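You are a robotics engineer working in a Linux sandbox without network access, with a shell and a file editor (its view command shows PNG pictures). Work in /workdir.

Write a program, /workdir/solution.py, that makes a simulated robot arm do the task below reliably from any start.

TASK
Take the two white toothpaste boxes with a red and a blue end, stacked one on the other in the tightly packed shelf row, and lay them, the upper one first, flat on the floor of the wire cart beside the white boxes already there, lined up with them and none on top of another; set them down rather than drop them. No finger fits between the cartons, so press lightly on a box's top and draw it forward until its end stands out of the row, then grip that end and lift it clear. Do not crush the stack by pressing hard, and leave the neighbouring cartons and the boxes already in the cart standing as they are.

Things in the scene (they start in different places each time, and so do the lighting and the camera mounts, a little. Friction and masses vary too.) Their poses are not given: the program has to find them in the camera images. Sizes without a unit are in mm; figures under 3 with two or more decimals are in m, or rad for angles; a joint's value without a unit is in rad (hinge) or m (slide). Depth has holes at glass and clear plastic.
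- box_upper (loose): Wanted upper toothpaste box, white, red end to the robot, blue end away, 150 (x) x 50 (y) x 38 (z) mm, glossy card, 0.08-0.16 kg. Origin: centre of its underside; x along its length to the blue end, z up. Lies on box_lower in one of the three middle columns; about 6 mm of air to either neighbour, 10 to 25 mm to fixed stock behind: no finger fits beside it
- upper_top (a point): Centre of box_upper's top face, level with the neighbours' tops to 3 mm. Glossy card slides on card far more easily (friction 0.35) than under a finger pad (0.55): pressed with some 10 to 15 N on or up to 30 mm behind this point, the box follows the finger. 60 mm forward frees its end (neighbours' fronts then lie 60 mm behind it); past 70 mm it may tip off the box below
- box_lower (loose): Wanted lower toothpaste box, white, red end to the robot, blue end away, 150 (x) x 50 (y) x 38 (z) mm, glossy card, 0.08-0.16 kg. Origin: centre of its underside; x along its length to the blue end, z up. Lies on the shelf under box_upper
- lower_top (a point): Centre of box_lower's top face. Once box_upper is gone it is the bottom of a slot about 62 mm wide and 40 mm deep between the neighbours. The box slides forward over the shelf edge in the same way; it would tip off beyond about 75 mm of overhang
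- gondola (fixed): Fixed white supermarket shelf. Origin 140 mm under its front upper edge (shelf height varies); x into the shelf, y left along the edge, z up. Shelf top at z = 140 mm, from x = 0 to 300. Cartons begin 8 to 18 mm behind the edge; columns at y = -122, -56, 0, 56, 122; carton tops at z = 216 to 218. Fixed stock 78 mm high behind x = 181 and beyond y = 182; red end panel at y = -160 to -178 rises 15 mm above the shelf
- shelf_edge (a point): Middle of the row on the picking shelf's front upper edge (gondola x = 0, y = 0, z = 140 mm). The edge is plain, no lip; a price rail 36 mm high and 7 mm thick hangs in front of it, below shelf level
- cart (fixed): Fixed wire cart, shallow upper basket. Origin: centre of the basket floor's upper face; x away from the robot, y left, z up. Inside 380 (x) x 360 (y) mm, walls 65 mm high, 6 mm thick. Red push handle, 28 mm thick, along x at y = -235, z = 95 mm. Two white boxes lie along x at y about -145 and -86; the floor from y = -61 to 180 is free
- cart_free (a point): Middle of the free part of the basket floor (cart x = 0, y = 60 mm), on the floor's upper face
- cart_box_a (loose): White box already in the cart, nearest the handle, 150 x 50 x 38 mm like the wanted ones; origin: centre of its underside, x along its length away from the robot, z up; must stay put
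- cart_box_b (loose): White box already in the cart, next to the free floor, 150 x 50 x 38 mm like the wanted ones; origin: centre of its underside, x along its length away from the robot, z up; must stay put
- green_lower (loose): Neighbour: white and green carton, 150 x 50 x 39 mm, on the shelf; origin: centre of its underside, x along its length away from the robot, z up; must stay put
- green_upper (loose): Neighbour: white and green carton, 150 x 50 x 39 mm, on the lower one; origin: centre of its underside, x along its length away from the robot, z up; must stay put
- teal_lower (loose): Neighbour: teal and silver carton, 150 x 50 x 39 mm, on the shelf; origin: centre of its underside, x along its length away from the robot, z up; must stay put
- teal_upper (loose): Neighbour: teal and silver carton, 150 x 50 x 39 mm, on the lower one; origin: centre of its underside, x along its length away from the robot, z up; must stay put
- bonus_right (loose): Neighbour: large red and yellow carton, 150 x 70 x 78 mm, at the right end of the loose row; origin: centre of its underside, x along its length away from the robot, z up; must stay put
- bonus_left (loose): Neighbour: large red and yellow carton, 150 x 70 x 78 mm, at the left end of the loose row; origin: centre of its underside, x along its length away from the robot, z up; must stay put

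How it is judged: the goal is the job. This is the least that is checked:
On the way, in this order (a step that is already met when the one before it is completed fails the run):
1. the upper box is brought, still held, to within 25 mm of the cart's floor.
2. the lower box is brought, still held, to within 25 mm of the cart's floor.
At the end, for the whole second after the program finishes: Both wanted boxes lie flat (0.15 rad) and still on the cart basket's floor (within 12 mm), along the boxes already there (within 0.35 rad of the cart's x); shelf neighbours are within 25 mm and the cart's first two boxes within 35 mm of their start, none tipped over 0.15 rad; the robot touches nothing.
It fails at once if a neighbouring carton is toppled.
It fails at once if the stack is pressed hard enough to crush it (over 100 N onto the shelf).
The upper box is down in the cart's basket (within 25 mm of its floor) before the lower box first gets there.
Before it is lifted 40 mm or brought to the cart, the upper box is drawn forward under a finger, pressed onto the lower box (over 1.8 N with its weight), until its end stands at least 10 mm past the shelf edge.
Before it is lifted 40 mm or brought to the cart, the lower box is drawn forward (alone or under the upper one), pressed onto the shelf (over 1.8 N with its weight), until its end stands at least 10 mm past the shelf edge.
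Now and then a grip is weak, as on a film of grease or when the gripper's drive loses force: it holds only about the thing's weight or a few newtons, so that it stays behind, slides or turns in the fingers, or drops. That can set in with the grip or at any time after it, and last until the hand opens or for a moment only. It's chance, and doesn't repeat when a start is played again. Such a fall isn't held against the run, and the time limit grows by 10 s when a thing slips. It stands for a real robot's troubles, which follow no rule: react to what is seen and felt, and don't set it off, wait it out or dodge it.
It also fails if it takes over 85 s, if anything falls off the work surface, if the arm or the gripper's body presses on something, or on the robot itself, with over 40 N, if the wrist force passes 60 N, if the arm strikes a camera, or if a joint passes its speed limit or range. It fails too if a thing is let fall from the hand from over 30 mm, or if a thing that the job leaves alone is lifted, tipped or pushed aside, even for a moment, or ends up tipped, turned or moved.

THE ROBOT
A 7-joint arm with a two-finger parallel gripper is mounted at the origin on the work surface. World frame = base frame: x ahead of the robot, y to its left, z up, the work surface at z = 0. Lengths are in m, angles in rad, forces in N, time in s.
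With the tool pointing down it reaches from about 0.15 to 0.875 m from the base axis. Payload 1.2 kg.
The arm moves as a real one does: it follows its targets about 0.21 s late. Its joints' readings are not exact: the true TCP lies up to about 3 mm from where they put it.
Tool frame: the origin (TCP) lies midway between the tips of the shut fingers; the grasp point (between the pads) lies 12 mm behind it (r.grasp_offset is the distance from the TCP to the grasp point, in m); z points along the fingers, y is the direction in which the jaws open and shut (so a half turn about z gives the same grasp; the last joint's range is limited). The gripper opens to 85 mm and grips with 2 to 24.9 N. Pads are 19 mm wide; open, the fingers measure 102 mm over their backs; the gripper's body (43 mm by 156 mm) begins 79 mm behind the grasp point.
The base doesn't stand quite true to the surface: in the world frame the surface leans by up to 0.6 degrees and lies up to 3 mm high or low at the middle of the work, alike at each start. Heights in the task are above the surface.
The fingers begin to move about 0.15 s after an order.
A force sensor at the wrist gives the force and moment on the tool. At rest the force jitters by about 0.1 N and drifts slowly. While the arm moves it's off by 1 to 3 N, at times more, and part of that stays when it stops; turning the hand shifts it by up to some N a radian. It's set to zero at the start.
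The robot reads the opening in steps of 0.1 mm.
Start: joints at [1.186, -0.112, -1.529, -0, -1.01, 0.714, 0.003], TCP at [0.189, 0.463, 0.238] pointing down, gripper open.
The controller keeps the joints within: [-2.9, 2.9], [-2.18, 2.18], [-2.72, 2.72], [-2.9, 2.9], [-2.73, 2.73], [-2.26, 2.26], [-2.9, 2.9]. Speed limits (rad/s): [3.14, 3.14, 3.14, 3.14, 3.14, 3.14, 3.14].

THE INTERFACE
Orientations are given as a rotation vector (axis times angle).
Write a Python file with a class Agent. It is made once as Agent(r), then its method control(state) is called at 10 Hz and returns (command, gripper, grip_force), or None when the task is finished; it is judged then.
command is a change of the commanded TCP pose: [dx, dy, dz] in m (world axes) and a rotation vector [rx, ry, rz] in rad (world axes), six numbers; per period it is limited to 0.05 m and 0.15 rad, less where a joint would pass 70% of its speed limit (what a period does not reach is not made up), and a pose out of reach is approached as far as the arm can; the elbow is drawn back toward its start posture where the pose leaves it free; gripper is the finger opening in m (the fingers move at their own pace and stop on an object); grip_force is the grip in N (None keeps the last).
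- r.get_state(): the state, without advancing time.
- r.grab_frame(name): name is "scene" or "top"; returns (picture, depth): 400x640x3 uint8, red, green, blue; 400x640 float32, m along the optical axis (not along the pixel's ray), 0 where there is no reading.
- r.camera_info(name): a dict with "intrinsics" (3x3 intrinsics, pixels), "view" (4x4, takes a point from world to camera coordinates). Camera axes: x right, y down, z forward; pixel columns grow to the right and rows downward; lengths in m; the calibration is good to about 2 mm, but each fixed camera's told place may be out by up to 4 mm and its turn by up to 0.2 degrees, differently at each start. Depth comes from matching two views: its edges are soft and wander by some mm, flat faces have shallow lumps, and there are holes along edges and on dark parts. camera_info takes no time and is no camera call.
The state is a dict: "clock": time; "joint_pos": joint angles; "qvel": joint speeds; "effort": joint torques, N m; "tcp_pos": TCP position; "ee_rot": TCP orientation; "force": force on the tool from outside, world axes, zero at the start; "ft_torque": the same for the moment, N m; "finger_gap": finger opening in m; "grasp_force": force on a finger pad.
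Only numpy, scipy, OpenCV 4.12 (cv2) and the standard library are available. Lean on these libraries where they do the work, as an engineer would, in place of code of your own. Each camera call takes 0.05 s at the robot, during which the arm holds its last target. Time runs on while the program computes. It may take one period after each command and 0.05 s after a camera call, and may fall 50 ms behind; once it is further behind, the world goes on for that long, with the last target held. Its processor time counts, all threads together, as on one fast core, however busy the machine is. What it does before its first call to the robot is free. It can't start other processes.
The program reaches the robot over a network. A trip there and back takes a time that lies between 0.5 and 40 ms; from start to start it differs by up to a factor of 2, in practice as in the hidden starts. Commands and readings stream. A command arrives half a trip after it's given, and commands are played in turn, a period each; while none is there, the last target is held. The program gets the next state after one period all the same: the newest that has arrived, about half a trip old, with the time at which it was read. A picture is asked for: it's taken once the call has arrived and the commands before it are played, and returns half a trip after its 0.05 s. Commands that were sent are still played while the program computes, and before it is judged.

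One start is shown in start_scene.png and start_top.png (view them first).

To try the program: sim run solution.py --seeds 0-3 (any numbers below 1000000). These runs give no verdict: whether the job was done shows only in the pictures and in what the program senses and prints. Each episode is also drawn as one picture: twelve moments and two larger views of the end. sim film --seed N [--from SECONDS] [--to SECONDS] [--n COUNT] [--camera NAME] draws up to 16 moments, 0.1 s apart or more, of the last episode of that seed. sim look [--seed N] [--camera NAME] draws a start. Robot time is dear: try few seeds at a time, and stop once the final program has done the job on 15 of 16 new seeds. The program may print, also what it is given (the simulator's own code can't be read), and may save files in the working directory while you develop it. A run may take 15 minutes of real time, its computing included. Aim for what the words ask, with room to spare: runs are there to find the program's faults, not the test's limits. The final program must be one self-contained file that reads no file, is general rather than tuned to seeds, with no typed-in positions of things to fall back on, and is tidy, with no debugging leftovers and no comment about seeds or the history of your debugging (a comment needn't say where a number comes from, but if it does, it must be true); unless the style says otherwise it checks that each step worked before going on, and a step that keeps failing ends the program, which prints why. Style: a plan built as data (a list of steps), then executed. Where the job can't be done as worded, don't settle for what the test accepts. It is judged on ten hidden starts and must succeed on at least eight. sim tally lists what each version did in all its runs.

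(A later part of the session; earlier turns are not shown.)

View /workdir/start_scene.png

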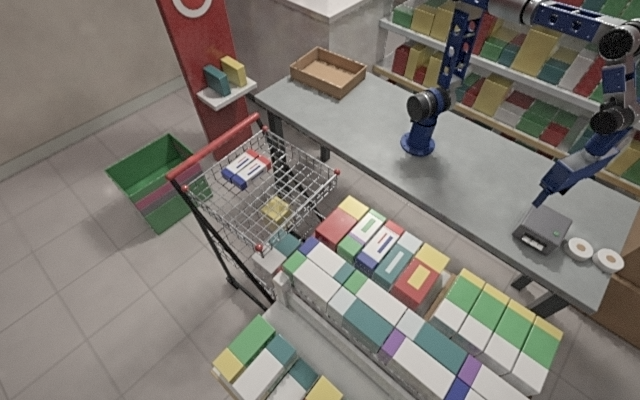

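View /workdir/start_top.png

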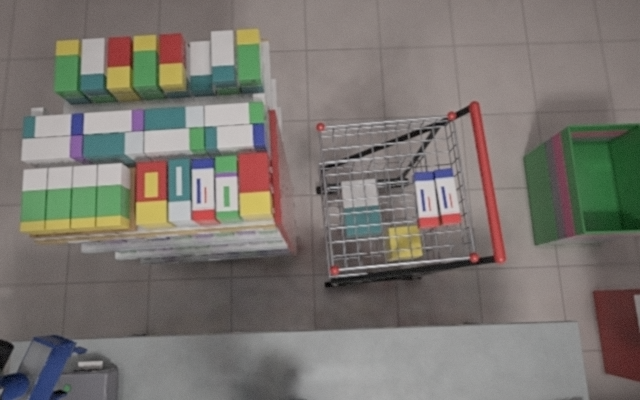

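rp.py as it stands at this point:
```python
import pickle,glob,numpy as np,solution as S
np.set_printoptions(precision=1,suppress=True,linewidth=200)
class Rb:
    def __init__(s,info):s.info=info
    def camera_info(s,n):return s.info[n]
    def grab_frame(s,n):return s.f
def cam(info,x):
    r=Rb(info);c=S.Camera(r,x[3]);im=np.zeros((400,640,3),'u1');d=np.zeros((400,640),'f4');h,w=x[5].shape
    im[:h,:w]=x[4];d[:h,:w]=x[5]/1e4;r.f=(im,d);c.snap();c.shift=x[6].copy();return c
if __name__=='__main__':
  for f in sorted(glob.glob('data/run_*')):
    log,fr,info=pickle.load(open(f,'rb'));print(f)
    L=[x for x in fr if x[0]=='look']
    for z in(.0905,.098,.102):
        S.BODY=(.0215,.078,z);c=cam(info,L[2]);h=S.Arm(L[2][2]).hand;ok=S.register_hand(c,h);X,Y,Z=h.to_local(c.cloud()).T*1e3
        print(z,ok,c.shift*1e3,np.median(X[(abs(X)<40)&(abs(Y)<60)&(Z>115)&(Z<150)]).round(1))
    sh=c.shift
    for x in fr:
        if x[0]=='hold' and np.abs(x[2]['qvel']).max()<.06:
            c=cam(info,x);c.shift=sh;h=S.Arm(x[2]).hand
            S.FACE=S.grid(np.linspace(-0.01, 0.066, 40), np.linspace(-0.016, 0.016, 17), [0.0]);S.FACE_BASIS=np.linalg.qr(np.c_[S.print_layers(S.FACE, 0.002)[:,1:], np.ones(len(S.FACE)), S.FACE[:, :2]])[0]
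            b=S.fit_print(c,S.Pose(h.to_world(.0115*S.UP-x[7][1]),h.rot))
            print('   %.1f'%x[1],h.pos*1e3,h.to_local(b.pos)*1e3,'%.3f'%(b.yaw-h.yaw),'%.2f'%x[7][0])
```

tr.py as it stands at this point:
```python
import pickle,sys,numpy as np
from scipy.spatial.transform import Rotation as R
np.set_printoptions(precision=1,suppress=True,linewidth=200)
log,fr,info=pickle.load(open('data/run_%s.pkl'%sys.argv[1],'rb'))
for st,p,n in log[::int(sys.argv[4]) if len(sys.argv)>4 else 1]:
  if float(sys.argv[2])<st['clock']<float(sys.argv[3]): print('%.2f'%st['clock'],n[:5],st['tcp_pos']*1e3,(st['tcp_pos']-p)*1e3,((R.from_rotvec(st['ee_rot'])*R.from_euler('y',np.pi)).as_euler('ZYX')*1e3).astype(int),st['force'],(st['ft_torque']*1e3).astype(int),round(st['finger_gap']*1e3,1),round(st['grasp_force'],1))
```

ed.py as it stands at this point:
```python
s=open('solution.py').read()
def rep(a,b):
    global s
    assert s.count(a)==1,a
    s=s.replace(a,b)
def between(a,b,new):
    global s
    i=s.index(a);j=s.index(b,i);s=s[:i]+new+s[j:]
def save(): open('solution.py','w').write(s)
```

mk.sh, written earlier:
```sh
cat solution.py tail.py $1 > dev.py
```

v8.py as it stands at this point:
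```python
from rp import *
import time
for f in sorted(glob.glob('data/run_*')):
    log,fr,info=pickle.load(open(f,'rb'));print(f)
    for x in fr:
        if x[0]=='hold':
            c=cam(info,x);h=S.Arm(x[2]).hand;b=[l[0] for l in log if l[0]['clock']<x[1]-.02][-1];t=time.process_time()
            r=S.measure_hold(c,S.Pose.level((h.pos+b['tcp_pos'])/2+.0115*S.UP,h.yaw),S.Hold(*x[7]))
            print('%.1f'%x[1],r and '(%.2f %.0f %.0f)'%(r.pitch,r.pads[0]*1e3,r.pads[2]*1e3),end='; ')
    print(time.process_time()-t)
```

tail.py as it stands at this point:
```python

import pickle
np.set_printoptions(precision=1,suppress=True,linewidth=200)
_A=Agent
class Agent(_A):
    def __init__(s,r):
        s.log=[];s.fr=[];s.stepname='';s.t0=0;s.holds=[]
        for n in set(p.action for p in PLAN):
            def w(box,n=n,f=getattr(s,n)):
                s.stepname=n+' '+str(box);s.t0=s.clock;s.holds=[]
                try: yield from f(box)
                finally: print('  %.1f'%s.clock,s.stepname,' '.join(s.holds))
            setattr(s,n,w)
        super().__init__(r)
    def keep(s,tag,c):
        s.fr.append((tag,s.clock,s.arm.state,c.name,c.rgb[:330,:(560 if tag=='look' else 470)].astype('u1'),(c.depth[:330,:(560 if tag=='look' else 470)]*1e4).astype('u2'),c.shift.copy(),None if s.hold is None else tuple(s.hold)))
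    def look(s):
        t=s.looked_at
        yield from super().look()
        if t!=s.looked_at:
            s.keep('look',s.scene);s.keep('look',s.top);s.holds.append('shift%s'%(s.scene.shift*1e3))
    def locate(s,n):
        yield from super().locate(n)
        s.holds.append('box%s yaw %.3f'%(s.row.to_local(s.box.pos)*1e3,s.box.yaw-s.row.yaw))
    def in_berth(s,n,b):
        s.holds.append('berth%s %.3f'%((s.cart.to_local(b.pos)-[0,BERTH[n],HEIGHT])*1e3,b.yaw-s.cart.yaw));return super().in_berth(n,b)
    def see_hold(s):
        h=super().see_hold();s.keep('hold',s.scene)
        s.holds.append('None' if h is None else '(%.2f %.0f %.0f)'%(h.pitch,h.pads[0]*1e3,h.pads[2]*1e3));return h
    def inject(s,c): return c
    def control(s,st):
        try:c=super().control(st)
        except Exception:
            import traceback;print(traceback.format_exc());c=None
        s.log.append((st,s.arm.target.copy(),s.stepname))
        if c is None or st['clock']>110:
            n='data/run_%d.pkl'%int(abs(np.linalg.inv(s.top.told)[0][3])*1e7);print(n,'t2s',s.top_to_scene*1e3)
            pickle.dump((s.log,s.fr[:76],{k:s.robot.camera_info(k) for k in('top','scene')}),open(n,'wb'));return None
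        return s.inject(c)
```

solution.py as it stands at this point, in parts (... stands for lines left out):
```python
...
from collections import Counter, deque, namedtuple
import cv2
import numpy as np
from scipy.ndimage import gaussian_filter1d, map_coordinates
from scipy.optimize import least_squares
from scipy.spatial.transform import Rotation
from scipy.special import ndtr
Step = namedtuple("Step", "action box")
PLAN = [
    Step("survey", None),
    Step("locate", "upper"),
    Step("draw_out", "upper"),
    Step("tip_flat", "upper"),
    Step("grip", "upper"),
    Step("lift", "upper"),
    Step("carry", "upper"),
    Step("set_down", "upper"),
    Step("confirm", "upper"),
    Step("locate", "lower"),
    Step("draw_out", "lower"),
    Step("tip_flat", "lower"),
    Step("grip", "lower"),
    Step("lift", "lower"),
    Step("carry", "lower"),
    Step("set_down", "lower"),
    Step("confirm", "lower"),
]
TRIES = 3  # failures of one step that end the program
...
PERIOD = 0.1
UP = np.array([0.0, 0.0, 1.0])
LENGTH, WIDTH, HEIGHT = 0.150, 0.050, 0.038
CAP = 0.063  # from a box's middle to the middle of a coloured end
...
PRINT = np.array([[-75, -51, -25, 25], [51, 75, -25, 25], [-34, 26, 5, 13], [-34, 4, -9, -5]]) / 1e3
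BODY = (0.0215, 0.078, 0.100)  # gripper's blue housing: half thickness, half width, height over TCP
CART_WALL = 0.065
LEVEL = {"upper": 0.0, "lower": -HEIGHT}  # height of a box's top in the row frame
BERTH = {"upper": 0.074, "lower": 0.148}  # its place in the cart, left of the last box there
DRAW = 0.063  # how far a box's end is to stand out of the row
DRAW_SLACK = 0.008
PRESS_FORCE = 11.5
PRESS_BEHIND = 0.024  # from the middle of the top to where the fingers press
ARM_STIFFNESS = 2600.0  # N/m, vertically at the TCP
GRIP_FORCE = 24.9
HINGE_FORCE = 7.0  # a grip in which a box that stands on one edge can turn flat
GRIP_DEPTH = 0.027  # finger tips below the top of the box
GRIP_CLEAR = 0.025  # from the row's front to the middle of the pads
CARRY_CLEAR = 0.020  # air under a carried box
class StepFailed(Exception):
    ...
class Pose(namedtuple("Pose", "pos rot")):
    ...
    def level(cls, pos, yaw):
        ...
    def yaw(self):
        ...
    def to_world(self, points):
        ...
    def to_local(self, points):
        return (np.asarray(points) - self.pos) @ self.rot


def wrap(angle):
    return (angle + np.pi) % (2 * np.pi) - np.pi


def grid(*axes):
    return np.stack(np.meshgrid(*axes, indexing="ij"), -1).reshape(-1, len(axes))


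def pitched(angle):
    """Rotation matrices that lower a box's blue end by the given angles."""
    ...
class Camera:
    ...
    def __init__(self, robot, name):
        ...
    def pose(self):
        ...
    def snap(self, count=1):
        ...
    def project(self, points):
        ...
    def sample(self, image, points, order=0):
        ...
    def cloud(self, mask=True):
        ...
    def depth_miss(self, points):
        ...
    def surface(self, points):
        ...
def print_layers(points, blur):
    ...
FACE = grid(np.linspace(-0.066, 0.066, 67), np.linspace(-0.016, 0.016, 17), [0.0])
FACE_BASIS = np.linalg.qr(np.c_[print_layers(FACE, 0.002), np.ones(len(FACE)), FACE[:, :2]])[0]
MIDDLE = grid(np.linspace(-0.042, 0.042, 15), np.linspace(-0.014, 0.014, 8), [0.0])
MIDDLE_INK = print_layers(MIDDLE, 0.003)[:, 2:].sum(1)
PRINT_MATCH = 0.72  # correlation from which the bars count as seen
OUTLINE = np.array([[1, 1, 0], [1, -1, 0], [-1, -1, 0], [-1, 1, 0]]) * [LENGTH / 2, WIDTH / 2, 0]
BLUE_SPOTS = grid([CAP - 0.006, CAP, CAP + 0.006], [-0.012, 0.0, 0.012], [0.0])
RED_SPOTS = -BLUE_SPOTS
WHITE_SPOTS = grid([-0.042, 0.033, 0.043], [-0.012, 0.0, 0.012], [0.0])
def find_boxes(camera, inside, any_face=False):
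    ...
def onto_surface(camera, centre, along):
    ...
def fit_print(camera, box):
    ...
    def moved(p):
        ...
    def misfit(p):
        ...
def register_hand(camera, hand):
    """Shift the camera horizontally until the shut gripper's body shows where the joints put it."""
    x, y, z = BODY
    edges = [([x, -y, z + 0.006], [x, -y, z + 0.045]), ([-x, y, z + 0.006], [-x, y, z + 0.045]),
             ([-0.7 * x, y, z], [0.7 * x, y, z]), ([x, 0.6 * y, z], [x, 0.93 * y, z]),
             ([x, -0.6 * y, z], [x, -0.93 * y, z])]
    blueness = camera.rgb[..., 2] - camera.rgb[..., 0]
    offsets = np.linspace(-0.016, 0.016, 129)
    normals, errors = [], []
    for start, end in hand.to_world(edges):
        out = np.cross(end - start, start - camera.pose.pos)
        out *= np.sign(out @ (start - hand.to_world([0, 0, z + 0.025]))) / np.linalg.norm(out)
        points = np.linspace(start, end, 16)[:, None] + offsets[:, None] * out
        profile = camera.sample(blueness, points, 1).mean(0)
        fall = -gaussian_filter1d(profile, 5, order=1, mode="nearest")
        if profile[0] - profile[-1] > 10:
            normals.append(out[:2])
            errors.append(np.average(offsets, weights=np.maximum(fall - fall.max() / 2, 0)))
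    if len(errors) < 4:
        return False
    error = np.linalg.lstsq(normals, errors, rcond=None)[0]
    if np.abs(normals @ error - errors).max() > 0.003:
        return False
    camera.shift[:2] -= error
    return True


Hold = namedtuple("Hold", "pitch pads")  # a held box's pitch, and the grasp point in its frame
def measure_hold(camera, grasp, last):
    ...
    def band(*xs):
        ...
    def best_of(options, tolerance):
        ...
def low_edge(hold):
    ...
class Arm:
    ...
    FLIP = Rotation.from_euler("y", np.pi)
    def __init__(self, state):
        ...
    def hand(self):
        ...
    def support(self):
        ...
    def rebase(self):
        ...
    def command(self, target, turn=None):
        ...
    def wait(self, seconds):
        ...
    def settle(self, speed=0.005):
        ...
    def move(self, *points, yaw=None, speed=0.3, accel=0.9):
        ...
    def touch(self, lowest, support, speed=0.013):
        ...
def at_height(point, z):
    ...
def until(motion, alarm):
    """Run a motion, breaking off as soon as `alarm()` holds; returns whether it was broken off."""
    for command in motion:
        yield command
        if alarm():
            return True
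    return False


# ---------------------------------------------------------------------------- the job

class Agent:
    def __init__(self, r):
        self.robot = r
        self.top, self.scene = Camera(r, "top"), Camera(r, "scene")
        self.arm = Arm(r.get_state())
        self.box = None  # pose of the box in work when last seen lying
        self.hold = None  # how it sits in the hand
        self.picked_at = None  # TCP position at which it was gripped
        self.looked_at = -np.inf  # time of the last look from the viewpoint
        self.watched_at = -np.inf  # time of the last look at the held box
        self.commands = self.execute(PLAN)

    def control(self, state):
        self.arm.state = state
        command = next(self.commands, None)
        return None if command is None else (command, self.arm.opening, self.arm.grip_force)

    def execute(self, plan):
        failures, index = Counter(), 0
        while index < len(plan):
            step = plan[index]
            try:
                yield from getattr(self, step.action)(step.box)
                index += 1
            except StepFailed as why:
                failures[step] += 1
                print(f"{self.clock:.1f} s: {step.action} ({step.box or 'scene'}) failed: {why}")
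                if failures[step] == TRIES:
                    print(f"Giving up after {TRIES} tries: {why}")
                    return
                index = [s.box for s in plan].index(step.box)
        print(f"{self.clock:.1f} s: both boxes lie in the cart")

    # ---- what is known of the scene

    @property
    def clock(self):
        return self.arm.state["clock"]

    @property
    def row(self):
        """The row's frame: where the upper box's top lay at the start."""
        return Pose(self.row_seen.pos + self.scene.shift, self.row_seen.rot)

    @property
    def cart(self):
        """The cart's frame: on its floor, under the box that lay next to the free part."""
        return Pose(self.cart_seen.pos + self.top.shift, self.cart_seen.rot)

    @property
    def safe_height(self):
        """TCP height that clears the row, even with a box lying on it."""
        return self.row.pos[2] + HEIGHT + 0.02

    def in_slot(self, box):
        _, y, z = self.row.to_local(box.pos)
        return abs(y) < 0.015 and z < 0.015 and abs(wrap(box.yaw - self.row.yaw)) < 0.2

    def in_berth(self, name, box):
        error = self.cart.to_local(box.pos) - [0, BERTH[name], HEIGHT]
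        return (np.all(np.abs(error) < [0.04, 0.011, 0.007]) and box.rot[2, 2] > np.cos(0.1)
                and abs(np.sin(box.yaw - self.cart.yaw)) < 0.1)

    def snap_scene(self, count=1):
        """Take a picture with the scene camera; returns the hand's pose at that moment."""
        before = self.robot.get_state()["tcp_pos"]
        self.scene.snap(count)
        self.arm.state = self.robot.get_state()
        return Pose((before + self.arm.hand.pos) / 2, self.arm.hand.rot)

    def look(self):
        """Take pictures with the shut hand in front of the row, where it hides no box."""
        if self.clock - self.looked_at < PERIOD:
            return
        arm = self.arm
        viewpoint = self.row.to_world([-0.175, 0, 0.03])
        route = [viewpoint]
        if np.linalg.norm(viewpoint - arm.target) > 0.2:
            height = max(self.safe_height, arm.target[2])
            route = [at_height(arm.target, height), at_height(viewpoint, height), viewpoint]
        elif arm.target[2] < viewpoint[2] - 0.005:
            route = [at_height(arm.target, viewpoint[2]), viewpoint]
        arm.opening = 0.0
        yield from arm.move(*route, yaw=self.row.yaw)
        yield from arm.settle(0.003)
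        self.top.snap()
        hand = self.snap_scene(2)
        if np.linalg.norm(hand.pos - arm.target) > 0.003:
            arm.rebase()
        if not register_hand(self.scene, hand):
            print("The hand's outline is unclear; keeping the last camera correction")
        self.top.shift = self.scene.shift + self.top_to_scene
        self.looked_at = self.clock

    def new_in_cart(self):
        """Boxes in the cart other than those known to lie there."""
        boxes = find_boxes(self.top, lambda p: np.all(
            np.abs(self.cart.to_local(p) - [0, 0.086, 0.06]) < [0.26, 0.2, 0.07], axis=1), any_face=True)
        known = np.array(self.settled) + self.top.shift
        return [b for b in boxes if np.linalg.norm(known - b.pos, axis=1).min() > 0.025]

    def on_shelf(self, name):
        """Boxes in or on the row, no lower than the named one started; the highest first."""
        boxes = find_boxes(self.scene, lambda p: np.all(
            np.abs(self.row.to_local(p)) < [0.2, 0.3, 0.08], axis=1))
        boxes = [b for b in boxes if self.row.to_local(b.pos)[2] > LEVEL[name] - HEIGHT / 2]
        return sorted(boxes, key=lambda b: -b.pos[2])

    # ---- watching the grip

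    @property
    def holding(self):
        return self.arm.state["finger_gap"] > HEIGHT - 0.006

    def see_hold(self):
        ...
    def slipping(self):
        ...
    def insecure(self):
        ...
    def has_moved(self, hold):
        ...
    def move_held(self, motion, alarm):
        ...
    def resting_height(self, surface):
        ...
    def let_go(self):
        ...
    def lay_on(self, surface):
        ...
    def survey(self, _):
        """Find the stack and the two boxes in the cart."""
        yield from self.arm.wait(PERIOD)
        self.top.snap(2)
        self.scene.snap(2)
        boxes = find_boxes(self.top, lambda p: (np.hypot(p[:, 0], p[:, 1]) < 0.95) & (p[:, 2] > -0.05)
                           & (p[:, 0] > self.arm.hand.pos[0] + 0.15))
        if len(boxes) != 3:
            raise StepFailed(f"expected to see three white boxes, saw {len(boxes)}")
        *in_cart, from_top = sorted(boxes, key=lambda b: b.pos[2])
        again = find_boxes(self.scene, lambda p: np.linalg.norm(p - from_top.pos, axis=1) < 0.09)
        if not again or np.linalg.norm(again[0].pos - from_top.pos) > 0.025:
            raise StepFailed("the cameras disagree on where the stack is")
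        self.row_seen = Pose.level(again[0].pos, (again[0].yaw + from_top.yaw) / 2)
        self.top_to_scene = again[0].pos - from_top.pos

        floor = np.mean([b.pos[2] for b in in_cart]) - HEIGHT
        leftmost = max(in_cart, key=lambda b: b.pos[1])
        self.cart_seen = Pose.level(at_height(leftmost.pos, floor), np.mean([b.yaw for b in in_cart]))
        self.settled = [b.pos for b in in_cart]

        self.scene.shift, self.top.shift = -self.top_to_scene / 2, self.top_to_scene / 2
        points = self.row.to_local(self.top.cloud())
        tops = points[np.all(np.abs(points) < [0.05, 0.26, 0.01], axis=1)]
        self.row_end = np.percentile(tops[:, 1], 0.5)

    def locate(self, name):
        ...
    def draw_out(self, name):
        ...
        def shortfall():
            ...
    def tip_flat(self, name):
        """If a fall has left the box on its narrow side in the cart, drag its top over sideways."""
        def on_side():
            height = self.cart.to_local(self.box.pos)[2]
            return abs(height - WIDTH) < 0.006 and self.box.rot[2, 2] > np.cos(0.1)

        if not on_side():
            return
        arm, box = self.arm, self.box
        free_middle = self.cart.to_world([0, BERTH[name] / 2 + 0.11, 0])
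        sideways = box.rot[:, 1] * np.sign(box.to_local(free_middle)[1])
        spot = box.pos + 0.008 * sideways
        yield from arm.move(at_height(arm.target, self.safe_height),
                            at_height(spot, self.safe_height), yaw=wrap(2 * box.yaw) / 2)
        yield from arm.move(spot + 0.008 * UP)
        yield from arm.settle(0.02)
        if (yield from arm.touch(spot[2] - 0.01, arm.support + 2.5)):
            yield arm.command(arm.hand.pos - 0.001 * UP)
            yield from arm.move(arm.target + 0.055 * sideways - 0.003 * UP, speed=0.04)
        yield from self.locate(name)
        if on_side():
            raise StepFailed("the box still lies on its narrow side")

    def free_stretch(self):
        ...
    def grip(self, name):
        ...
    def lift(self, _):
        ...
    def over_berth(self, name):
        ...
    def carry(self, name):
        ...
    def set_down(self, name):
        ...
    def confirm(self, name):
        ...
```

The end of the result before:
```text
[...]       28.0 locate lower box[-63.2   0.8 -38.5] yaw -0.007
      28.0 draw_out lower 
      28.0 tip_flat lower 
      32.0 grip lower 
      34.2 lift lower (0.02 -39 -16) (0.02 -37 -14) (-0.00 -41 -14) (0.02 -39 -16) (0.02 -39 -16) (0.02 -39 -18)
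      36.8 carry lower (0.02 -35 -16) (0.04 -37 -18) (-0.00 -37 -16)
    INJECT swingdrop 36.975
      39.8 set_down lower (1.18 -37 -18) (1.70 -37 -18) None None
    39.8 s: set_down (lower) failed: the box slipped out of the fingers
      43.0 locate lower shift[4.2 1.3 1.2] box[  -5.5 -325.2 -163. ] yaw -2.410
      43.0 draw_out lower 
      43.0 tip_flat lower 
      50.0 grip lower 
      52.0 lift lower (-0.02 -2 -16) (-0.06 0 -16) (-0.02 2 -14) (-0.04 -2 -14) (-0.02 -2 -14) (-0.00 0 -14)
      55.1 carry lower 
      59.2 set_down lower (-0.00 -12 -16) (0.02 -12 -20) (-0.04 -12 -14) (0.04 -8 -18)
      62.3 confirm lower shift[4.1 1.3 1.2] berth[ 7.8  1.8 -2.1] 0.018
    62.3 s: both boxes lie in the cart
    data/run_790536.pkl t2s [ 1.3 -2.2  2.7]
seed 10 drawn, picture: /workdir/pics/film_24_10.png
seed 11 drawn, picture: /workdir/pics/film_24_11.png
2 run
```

```bash
cd /workdir; sed 's/^    if len(errors) < 4:/    print("   ",np.array(errors)*1e3,(normals@np.linalg.lstsq(normals,errors,rcond=None)[0]-errors)*1e3,hand.to_local(camera.pose.pos)*1e3)\n&/' solution.py > sdbg.py
cat > v10.py <<'E'
from rp import *
import sdbg,cv2
for f in sorted(glob.glob('data/run_*')):
    log,fr,info=pickle.load(open(f,'rb'));print(f)
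    L=[x for x in fr if x[0]=='look' and x[3]=='scene']
    for x in L[:3]: sdbg.register_hand(cam(info,x),S.Arm(x[2]).hand)
    if '530095' in f:
        T=[]
        for x in L:
            c=cam(info,x);im=cv2.resize(c.rgb[170:290,300:420,::-1].astype('u1'),None,fx=5,fy=5,interpolation=cv2.INTER_CUBIC)
            for b in S.find_boxes(c,lambda p:(p[:,1]>0)&(p[:,0]>.5)):
                cv2.polylines(im,[((c.project(b.to_world(S.OUTLINE))[0]-[300,170]+.5)*5).astype('i4')],True,(0,255,255))
            T.append(im)
        cv2.imwrite('a.png',np.vstack([np.hstack(T[:3]),np.hstack(T[3:6])]))
E
python3 v10.py; python3 tr.py 530095 40 44.5 2
```

View /workdir/a.png

```text
data/run_336782.pkl
    [-1.8 -1.5 -0.  -0.4  0.8] [ 1.8  1.6  0.   0.3 -0.9] [551.  221.1 690. ]
    [-1.8 -1.7 -0.1 -0.2  1. ] [ 1.9  1.6  0.1  0.3 -1. ] [547.8 227.5 701.1]
    [-1.4 -1.9 -0.5 -0.3  0.9] [ 1.8  1.5  0.1  0.3 -1. ] [549.4 227.3 700.3]
data/run_530095.pkl
    [-0.9 -1.3  0.3 -0.3  0.3] [ 1.   1.2 -0.4  0.2 -0.3] [530.  295.3 739.5]
    [-1.3 -1.5  0.3 -0.4  0.8] [ 1.4  1.5 -0.3  0.4 -0.7] [519.8 297.1 750.1]
    [-1.4 -1.5  0.3 -0.3  0.7] [ 1.4  1.5 -0.3  0.3 -0.6] [521.9 297.9 749.9]
data/run_790536.pkl
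    [-4.8 -0.4 -0.7 -1.1 -1.4] [ 3.   1.6  1.  -0.9 -0.6] [550.6 292.2 705.3]
    [-2.4 -2.  -1.2  1.1  0.7] [ 2.9  1.6  0.9 -0.9 -0.5] [550.1 296.  716.3]
    [-2.7 -1.7 -0.7  0.7  0.6] [ 2.7  1.6  0.7 -0.7 -0.6] [546.7 293.8 716.3]
data/run_861255.pkl
    [-1.6 -1.6  0.1 -0.2  0.7] [ 1.6  1.6 -0.2  0.2 -0.7] [512.1 231.7 698.3]
    [-1.2 -1.6  0.2 -0.3  0.7] [ 1.3  1.5 -0.3  0.3 -0.7] [509.2 236.3 708.9]
    [-1.1 -1.5  0.4 -0.2  0.5] [ 1.2  1.5 -0.4  0.2 -0.5] [507.8 235.7 709. ]
40.04 draw_ [645.1 135.  159.3] [0.1 0.2 4. ] [-96   0   0] [ 2.2 -2.3  0.2] [-97 -85  26] 0.4 0.0
40.24 draw_ [645. 135. 157.] [-0.   0.2  4.4] [-96   0   0] [ 2.2 -2.6  0.4] [-93 -79  27] 0.4 0.0
40.44 draw_ [644.9 135.  154.4] [-0.1  0.2  4.4] [-96   0   0] [ 2.5 -2.6  0.1] [-94 -79  29] 0.4 0.0
40.64 draw_ [644.9 135.  151.8] [-0.1  0.2  4.4] [-96   0   0] [ 2.6 -2.7  0.4] [-96 -77  25] 0.4 0.0
40.84 draw_ [645. 135. 151.] [0.  0.  4.4] [-100    0    0] [ 0.6 -2.6  6.2] [-166  250   35] 0.4 3.0
41.04 draw_ [645. 135. 151.] [ 4.  -0.4  4.4] [-101    0    0] [-0.6 -2.7  9.9] [-212  472   29] 0.4 4.8
41.24 draw_ [645.5 135.1 151. ] [12.5 -1.   4.4] [-101   -3    0] [-0.  -2.9 12.2] [-224  460   29] 0.4 6.0
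41.44 draw_ [645.4 135.1 151. ] [20.4 -1.7  4.6] [-97 -18   3] [ 2.9 -3.   9.9] [-217 -101   27] 0.4 5.1
41.64 draw_ [642.9 135.  151.1] [25.8 -2.6  5.1] [-97 -30   4] [ 4.4 -2.9  9. ] [-143 -496   33] 0.4 4.3
41.84 draw_ [635.3 135.4 151.1] [26.2 -3.1  5.4] [-97 -31   3] [ 4.2 -3.2  8.9] [-167 -510   32] 0.4 4.4
42.04 draw_ [627.7 136.3 151.1] [26.5 -3.2  5.7] [-97 -32   3] [ 5.5 -3.1  9.2] [-170 -526   32] 0.4 4.6
42.24 draw_ [620.1 137.2 151.1] [26.8 -3.1  5.9] [-97 -33   4] [ 6.1 -2.7 10.2] [-180 -542   35] 0.4 4.8
42.44 draw_ [612.4 138.2 151.2] [27.2 -2.9  6.1] [-97 -34   4] [ 4.7 -3.3 10.5] [-208 -570   41] 0.4 4.9
42.64 draw_ [604.8 138.9 151.2] [27.5 -3.   6.3] [-97 -34   4] [ 5.6 -3.7 10.4] [-239 -582   45] 0.4 5.0
42.84 draw_ [597.  139.7 151.2] [27.7 -2.9  6.4] [-97 -35   4] [ 6.  -3.  10.5] [-240 -591   34] 0.4 5.1
43.04 draw_ [589.3 140.6 151.2] [24.3 -2.3  6.6] [-98 -35   5] [ 5.4 -2.6 10.8] [-239 -601   41] 0.4 5.2
43.24 draw_ [582.5 141.3 151.2] [19.1 -1.6  6.7] [-98 -36   5] [ 4.9 -3.  11.1] [-236 -604   34] 0.4 5.3
43.44 draw_ [579.5 141.7 151.2] [17.6 -1.3  6.8] [-98 -36   5] [ 5.4 -3.1 10.8] [-223 -609   27] 0.4 5.4
43.64 draw_ [577.6 141.9 151.2] [15.7 -1.   6.9] [-97 -37   5] [ 5.6 -3.1 11.2] [-206 -610   32] 0.4 5.5
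43.84 draw_ [576.8 141.9 151.2] [ 7.4 -0.5  5.9] [-97 -37   5] [ 5.1 -2.8 11.3] [-188 -619   42] 0.4 5.5
44.04 draw_ [576.8 141.9 151.2] [-0.3  0.   4.9] [-97 -34   5] [ 4.4 -3.1 12.4] [-197 -458   34] 0.4 6.0
44.24 draw_ [576.8 141.9 151.1] [-0.2  0.  -9.6] [-96 -15   2] [ 2.7 -3.1 13.4] [-244   22   20] 0.4 6.7
44.44 draw_ [576.9 141.9 151.3] [ -0.2  -0.  -39.1] [-103   -4    0] [ 2.3 -1.6  0.9] [-69 -66  32] 0.4 0.5
```

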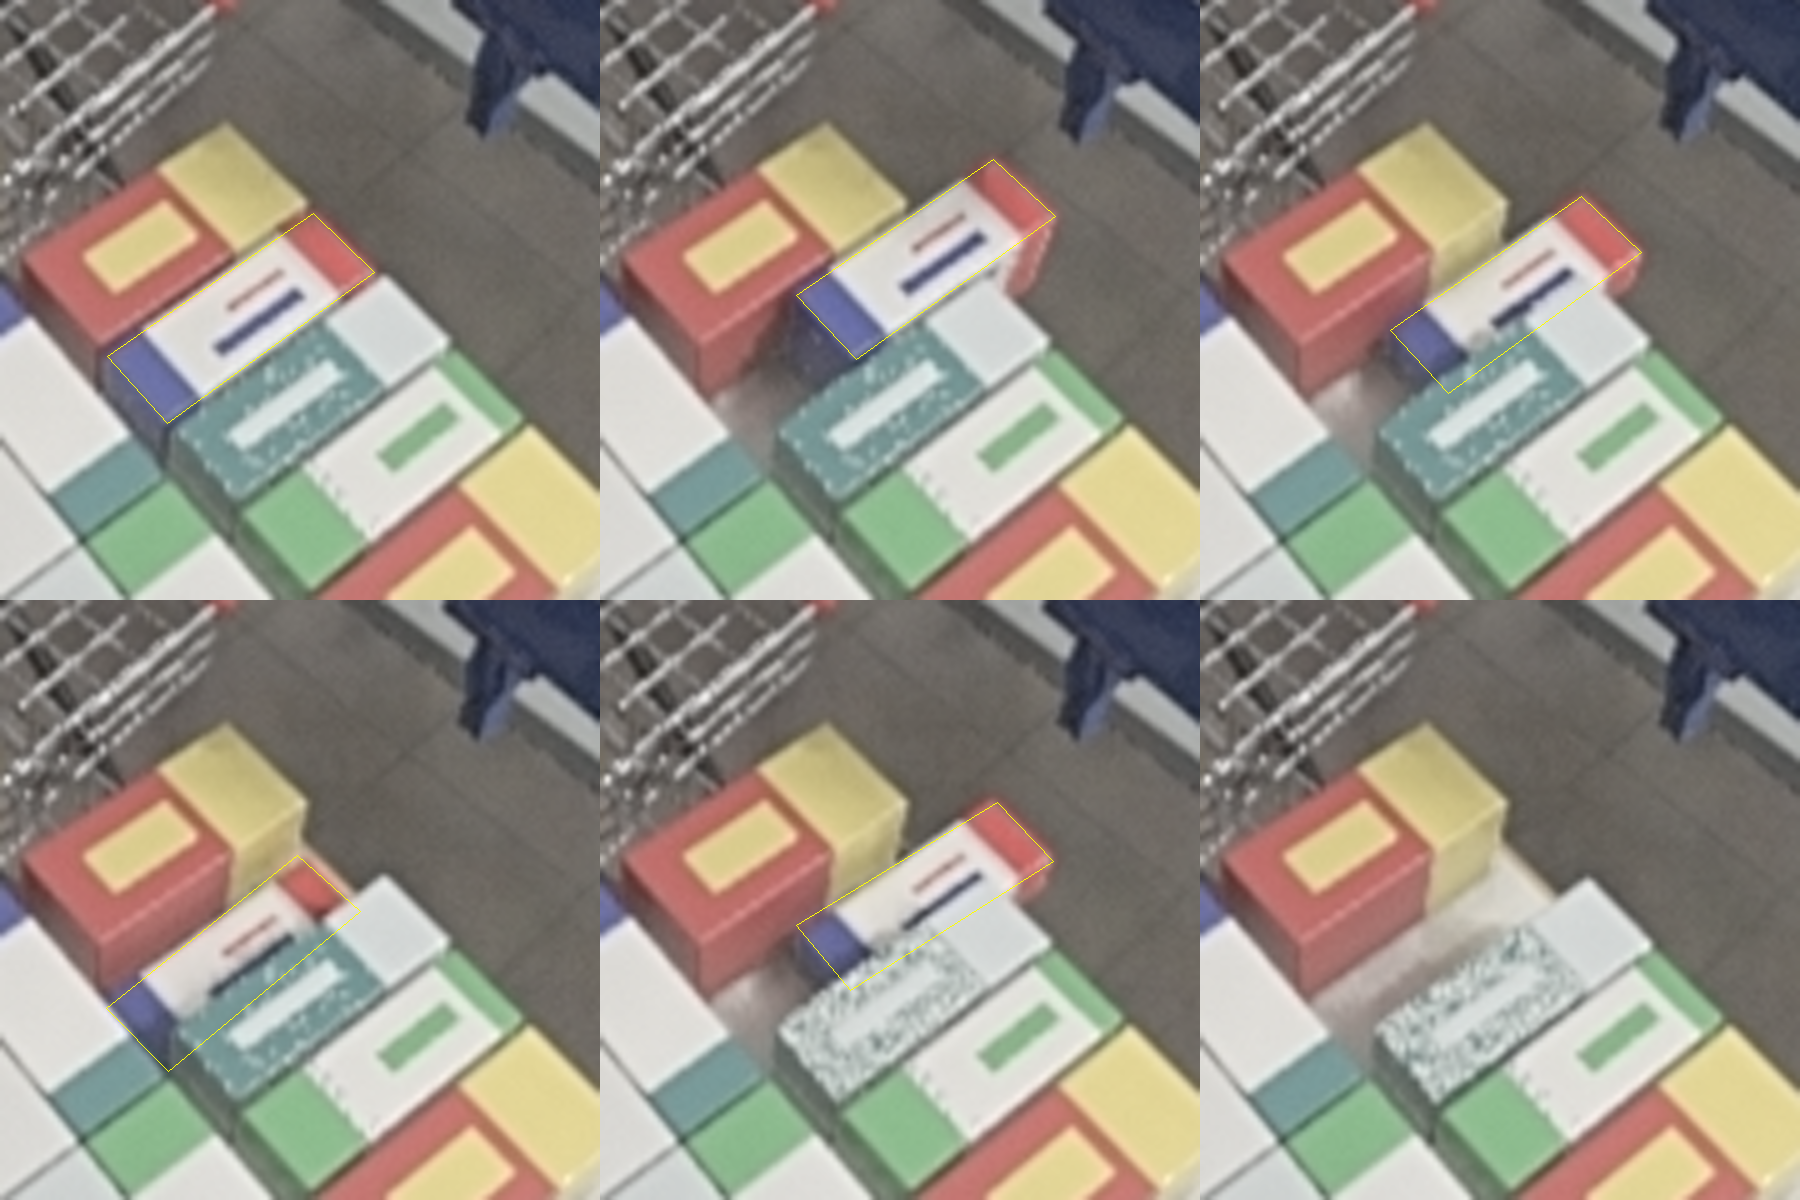

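```bash
cd /workdir; python3 - <<'E'
from ed import *
rep("max() > 0.003:\n        return False","max() > 0.0045:\n        return False")
between("        boxes = find_boxes(self.scene, lambda p: np.all(","    # ---- watching",'''        for camera in (self.top, self.scene):  # the top camera sees further into the slot
            boxes = find_boxes(camera, lambda p: within(self.row.to_local(p), [0.2, 0.3, 0.08]))
            boxes = [b for b in boxes if self.row.to_local(b.pos)[2] > LEVEL[name] - HEIGHT / 2]
            if boxes:
                break
        return sorted(boxes, key=lambda b: -b.pos[2])

''')
between("        boxes = find_boxes(self.top, lambda p: np.all(","        known =",'''        def in_basket(points):
            return within(self.cart.to_local(points) - [0, 0.086, 0.06], [0.26, 0.2, 0.07])

        boxes = find_boxes(self.top, in_basket, any_face=True)
''')
rep("np.all(np.abs(points) < [0.05, 0.26, 0.01], axis=1)","within(points, [0.05, 0.26, 0.01])")
rep("np.all(np.abs(error) < [0.04, 0.011, 0.007])","within(error, [0.04, 0.011, 0.007])")
rep('''def grid(*axes):''','''def within(points, limits):
    return np.all(np.abs(points) < limits, axis=-1)


def grid(*axes):''')
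rep('''        viewpoint = self.row.to_world([-0.175, 0, 0.03])
''','''        aside = np.interp(self.row_end, [-0.21, -0.10], [0.0, 0.05])  # out of the top camera's way
        viewpoint = self.row.to_world([-0.185, aside, 0.03])
''')
rep("spot = box.pos + 0.008 * sideways","spot = box.pos + 0.015 * sideways")
rep("0.055 * sideways - 0.003 * UP","0.05 * sideways - 0.006 * UP")
save()
t=open('tail.py').read()
t=t.replace("    def in_berth(","""    def on_shelf(s,n):
        for c in(s.top,s.scene):
            s.holds+=['%s%s %.3f'%(c.name[0],s.row.to_local(b.pos)*1e3,b.yaw-s.row.yaw) for b in find_boxes(c,lambda p: within(s.row.to_local(p), [0.1, 0.1, 0.08]))]
        return super().on_shelf(n)
    def in_berth(""").replace("        s.holds.append('box%s","        0 and s.holds.append('box%s")
t=t.replace("    def look(s):","    def survey(s,n):\n        yield from super().survey(n);s.keep('look',s.scene);s.keep('look',s.top);s.holds.append('end %.3f yaw %.2f y %.3f'%(s.row_end,s.row.yaw,s.row.pos[1]))\n    def look(s):")
t=t.replace("finally: print(","finally: s.holds and print(")
open('tail.py','w').write(t)
E
cat > nb.py <<'E'
# displacement of the things to be left alone, first against last picture
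from rp import *
import cv2
for f in sorted(glob.glob('data/run_*')):
    log,fr,info=pickle.load(open(f,'rb'))
    sc=[cam(info,x) for x in fr if x[0]=='look' and x[3]=='scene'];tp=[cam(info,x) for x in fr if x[3]=='top']
    for c in sc+tp:c.shift=np.zeros(3)
    b=S.find_boxes(sc[0],lambda p:(p[:,1]>0.05)&(p[:,0]>.5)&(p[:,2]>.15))[0]
    P=b.to_local(sc[0].cloud());end=np.percentile(P[S.within(P,[.05,.26,.01])][:,1],.5);col=np.round((-end-.155)/.056)*.056
    T=[(sc,S.Pose(b.to_world([0,y-col,0]),b.rot),.035 if abs(y)>.1 else .025) for y in(-.122,-.056,0,.056,.122) if abs(y-col)>.01]
    T+=[(tp,q,.025) for q in S.find_boxes(tp[0],lambda p:(p[:,1]<-.2)&(p[:,2]>0))]
    out=[]
    for cs,q,w in T:
        xs,ys=np.arange(-.064,.064,.001),np.arange(-w+.008,w-.008,.001);G=S.grid(xs,ys,[0.])
        get=lambda c,p:np.concatenate([(lambda v:v-v.mean())(c.sample(cv2.GaussianBlur(c.rgb[...,k].astype(float),(0,0),.7),q.to_world(S.Pose.level([p[0],p[1],0],p[2]).to_world(G)),1)) for k in range(3)])
        a=get(cs[0],[0,0,0]);r=S.least_squares(lambda p:get(cs[-1],p)-a,[0,0,0],x_scale=[.001,.001,.02]).x
        out.append('(%.1f %.1f %.3f)'%(r[0]*1e3,r[1]*1e3,r[2]))
    print(f,*out)
E
rm data/run_*; sh mk.sh; sim run dev.py --seeds 0 | uniq | cut -c1-200;  sim run dev.py --seeds 12-14 | uniq | cut -c1-200; python3 nb.py
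```

```text
seed 0: ran (48.85 s, 0.47 s of it while the program computed)
  peaks (forces smoothed over 0.04 s; joint_speed as a share of its limit): {'wrist_N': 12.74, 'joint_speed': 0.29}
  printed:
      0.1 survey None end -0.099 yaw -0.10 y 0.132
      3.3 locate upper shift[ 7.5 -0.4  2. ] t[ 0.1  0.  -0.1] -0.004 s[0.1 0.1 0.3] 0.005
      12.7 locate upper shift[ 5.6 -0.9 -1. ] t[-62.    0.8  -0.6] -0.017 s[-62.5   0.6   0.4] -0.014
      18.1 lift upper (-0.02 -40 -14) (0.02 -38 -16) (0.02 -40 -16) (-0.00 -40 -16)
      20.8 carry upper (0.04 -36 -18) (0.02 -38 -18) (0.02 -38 -18)
      26.1 set_down upper (0.02 -38 -16) (0.04 -36 -18) (0.02 -38 -16) (0.04 -38 -18) (-0.02 -40 -14) (0.16 -36 -28)
      29.9 confirm upper shift[ 5.6 -1.1 -1. ] berth[ 0.9  1.3 -1.7] 0.002
      29.9 locate lower t[-60.2   0.7 -39.1] -0.009 s[-60.9   0.8 -36.3] -0.007
      36.3 lift lower (0.02 -40 -18) (0.06 -38 -18) (0.06 -40 -14) (0.08 -40 -16) (0.10 -42 -18) (0.06 -38 -16)
      38.8 carry lower (0.08 -42 -16) (0.10 -42 -18) (0.06 -42 -16)
      43.8 set_down lower (0.08 -40 -16) (0.08 -38 -18) (0.08 -42 -20) (-0.02 -38 -10) (0.10 -38 -18) (0.08 -38 -16)
      47.4 confirm lower shift[ 5.5 -1.  -1. ] berth[ 0.5  0.5 -3.2] 0.001
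    47.4 s: both boxes lie in the cart
    data/run_530095.pkl t2s [-7.8 -1.4 -4.1]
seed 0 drawn, picture: /workdir/pics/film_25_0.png
1 run
seed 12: ran (69.03 s, 0.73 s of it while the program computed)
  peaks (forces smoothed over 0.04 s; joint_speed as a share of its limit): {'wrist_N': 12.43, 'joint_speed': 0.28}
  printed:
      0.1 survey None end -0.157 yaw -0.07 y 0.254
      3.1 locate upper shift[-4.3 -2.2 -0.9] t[ 0.   0.1 -0.2] -0.002 s[0.3 0.1 0.5] 0.002
      11.3 locate upper shift[-1.6 -1.8  2.4] t[-62.1   1.   -0.5] -0.017 s[-61.8   0.7   0. ] -0.016
      16.5 lift upper (-0.02 -38 -16) (0.02 -40 -14) (-0.02 -42 -12) (-0.00 -38 -16)
      20.0 carry upper (-0.00 -40 -16) (-0.00 -38 -16) (-0.00 -36 -16) (0.02 -38 -18) (-0.00 -40 -16)
      25.0 set_down upper (0.02 -42 -18) (-0.00 -44 -18) (-0.02 -44 -20) (0.02 -40 -22) (-0.00 -44 -20) (-0.02 -44 -16)
      29.3 confirm upper shift[-1.6 -1.6  2.4] berth[ 2.7 -2.4 -2. ] -0.013
      29.3 locate lower t[ -1.9  -0.2 -39.7] 0.019 s[ -1.5  -0.8 -37.5] 0.009
      38.1 locate lower shift[-1.5 -1.8  2.4] t[-62.   -0.1 -38.6] -0.018 s[-61.7  -0.3 -38. ] -0.010
      44.3 lift lower (0.04 -40 -18) (-0.00 -40 -14) (-0.00 -42 -14) (-0.00 -40 -14) (0.02 -42 -16) (-0.00 -40 -16)
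      49.0 carry lower (-0.00 -42 -16) (-0.00 -36 -16) (0.14 -40 -14) (0.16 -40 -14) (0.16 -36 -16)
    49.0 s: carry (lower) failed: the grip did not hold, so the box was rested on the row
      50.8 locate lower shift[-1.6 -1.8  2.4] t[-19.2 -76.7  39.7] -0.011 s[-19.  -76.3  41.2] -0.010
      56.0 lift lower (0.02 -2 -18) (-0.00 4 -16) (0.02 0 -18)
      58.4 carry lower (0.02 0 -20) (-0.02 -2 -16)
      63.5 set_down lower (-0.04 0 -16) (-0.02 -2 -18) (-0.08 -2 -16) (0.14 0 -26) (0.12 2 -24) (-0.00 -2 -18)
      67.6 confirm lower shift[-1.6 -1.6  2.4] berth[ 0.9 -0.6 -0.6] -0.001
    67.6 s: both boxes lie in the cart
    data/run_184026.pkl t2s [-0.6 -2.1  1.7]
seed 13: ran (62.29 s, 0.62 s of it while the program computed)
  peaks (forces smoothed over 0.04 s; joint_speed as a share of its limit): {'wrist_N': 12.0, 'joint_speed': 0.29}
  printed:
      0.1 survey None end -0.211 yaw -0.04 y 0.303
      3.2 locate upper shift[ 3.1 -2.4  1.1] t[-0.1 -0.1  0.4] 0.000 s[0.1 0.  0.2] -0.000
      12.4 locate upper shift[ 2.6 -2.4  0.5] t[-61.9   0.8   0.3] -0.028 s[-61.8   1.    0.3] -0.030
      17.8 lift upper (0.02 -38 -16) (0.02 -36 -14) (-0.00 -40 -16) (-0.00 -38 -16)
      21.7 carry upper (-0.00 -42 -16) (-0.00 -36 -16) (0.02 -40 -16) (-0.02 -40 -14) (-0.00 -38 -16) (-0.00 -38 -16)
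      27.2 set_down upper (0.02 -38 -16) (-0.02 -38 -16) (-0.02 -40 -16) (-0.02 -40 -16) (0.04 -40 -20) (0.04 -42 -20) (0.02 -42 -18)
      31.4 confirm upper shift[ 2.4 -2.5  0.5] berth[ 3.1 -0.8  0.3] -0.015
      31.4 locate lower t[ -1.1   0.8 -39.4] 0.013 s[ -1.5  -0.5 -38.3] -0.003
      41.3 locate lower shift[ 2.5 -2.3  0.5] t[-61.6   0.5 -38.6] 0.011 s[-61.9   0.3 -37.5] -0.003
      47.6 lift lower (0.02 -38 -16) (-0.00 -38 -14) (-0.00 -38 -14) (0.02 -34 -16) (-0.00 -38 -16) (0.02 -34 -18)
      51.4 carry lower (-0.00 -38 -16) (-0.00 -38 -16) (-0.00 -38 -16) (-0.00 -40 -16) (-0.02 -40 -14) (-0.00 -40 -16)
      56.9 set_down lower (-0.00 -42 -16) (-0.04 -38 -14) (-0.02 -40 -16) (-0.00 -40 -18) (0.04 -40 -20) (-0.00 -42 -14) (-0.02 -36 -12)
      60.9 confirm lower shift[ 2.5 -2.4  0.5] berth[ 2.6 -1.3 -3.1] -0.029
    60.9 s: both boxes lie in the cart
    data/run_491541.pkl t2s [-4.4 -1.  -2.2]
seed 14: ran (59.55 s, 0.7 s of it while the program computed)
  peaks (forces smoothed over 0.04 s; joint_speed as a share of its limit): {'wrist_N': 12.49, 'joint_speed': 0.28}
  printed:
      0.1 survey None end -0.154 yaw 0.08 y 0.215
      3.2 locate upper shift[ 0.5 -3.3  1.5] t[ 0.3  0.3 -1.3] -0.001 s[-0.3 -0.1 -0.5] 0.001
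      12.2 locate upper shift[ 1.2 -3.   2.4] t[-62.3   0.    0.2] 0.009 s[-62.2   0.3   0.7] 0.003
      17.5 lift upper (0.02 -40 -16) (0.02 -38 -16) (0.02 -36 -16) (0.02 -38 -16)
      20.7 carry upper (-0.00 -36 -16) (-0.00 -36 -16) (0.04 -40 -18) (-0.00 -38 -16)
      26.0 set_down upper (0.02 -38 -16) (-0.00 -42 -16) (-0.00 -38 -14) (0.02 -44 -18) (0.02 -42 -18) (-0.04 -44 -12) (0.08 -40 -20)
      30.1 confirm upper shift[ 1.2 -3.1  2.4] berth[ 3.6 -1.9 -1.5] -0.019
      30.1 locate lower t[ -1.7   0.1 -38.6] -0.008 s[ -1.7   0.1 -37.7] 0.009
      39.7 locate lower shift[ 1.4 -3.   2.4] s[-62.2   0.1 -37.5] 0.002
      45.9 lift lower (-0.00 -38 -16) (0.02 -38 -16) (0.02 -38 -16) (0.02 -38 -16) (-0.00 -40 -16) (-0.00 -38 -16)
      49.0 carry lower (-0.00 -40 -16) (0.02 -36 -16) (-0.00 -42 -16) (0.02 -38 -16)
      54.2 set_down lower (0.02 -40 -16) (-0.00 -42 -16) (0.02 -38 -16) (-0.00 -44 -16) (0.02 -40 -18) (-0.02 -42 -14) (0.02 -42 -16)
      58.1 confirm lower shift[ 1.2 -3.   2.4] berth[ 3.7 -1.2 -2.4] -0.016
    58.1 s: both boxes lie in the cart
    data/run_773079.pkl t2s [ 1.3 -1.5 -3. ]
seed 12 drawn, picture: /workdir/pics/film_28_12.png
seed 13 drawn, picture: /workdir/pics/film_28_13.png
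seed 14 drawn, picture: /workdir/pics/film_28_14.png
3 run
data/run_184026.pkl (0.2 -0.3 -0.008) (0.0 -0.0 -0.001) (0.0 0.0 0.000) (0.0 -0.0 0.000) (0.0 -0.0 0.000) (0.0 -0.0 0.001)
data/run_491541.pkl (-0.0 -0.0 0.000) (-0.0 0.0 -0.000) (-0.0 0.0 0.000) (0.0 0.0 -0.000) (0.0 0.0 0.000) (0.0 0.0 0.001)
data/run_530095.pkl (0.2 0.2 -0.012) (0.0 -0.0 -0.000) (0.1 -0.0 -0.000) (-0.0 0.0 -0.000) (0.1 0.0 0.001) (-0.0 -0.0 0.001)
data/run_773079.pkl (-0.0 0.0 0.000) (0.0 0.1 0.001) (0.0 0.0 0.000) (0.0 -0.0 0.000) (-0.0 -0.0 0.001) (0.0 -0.0 -0.001)
```

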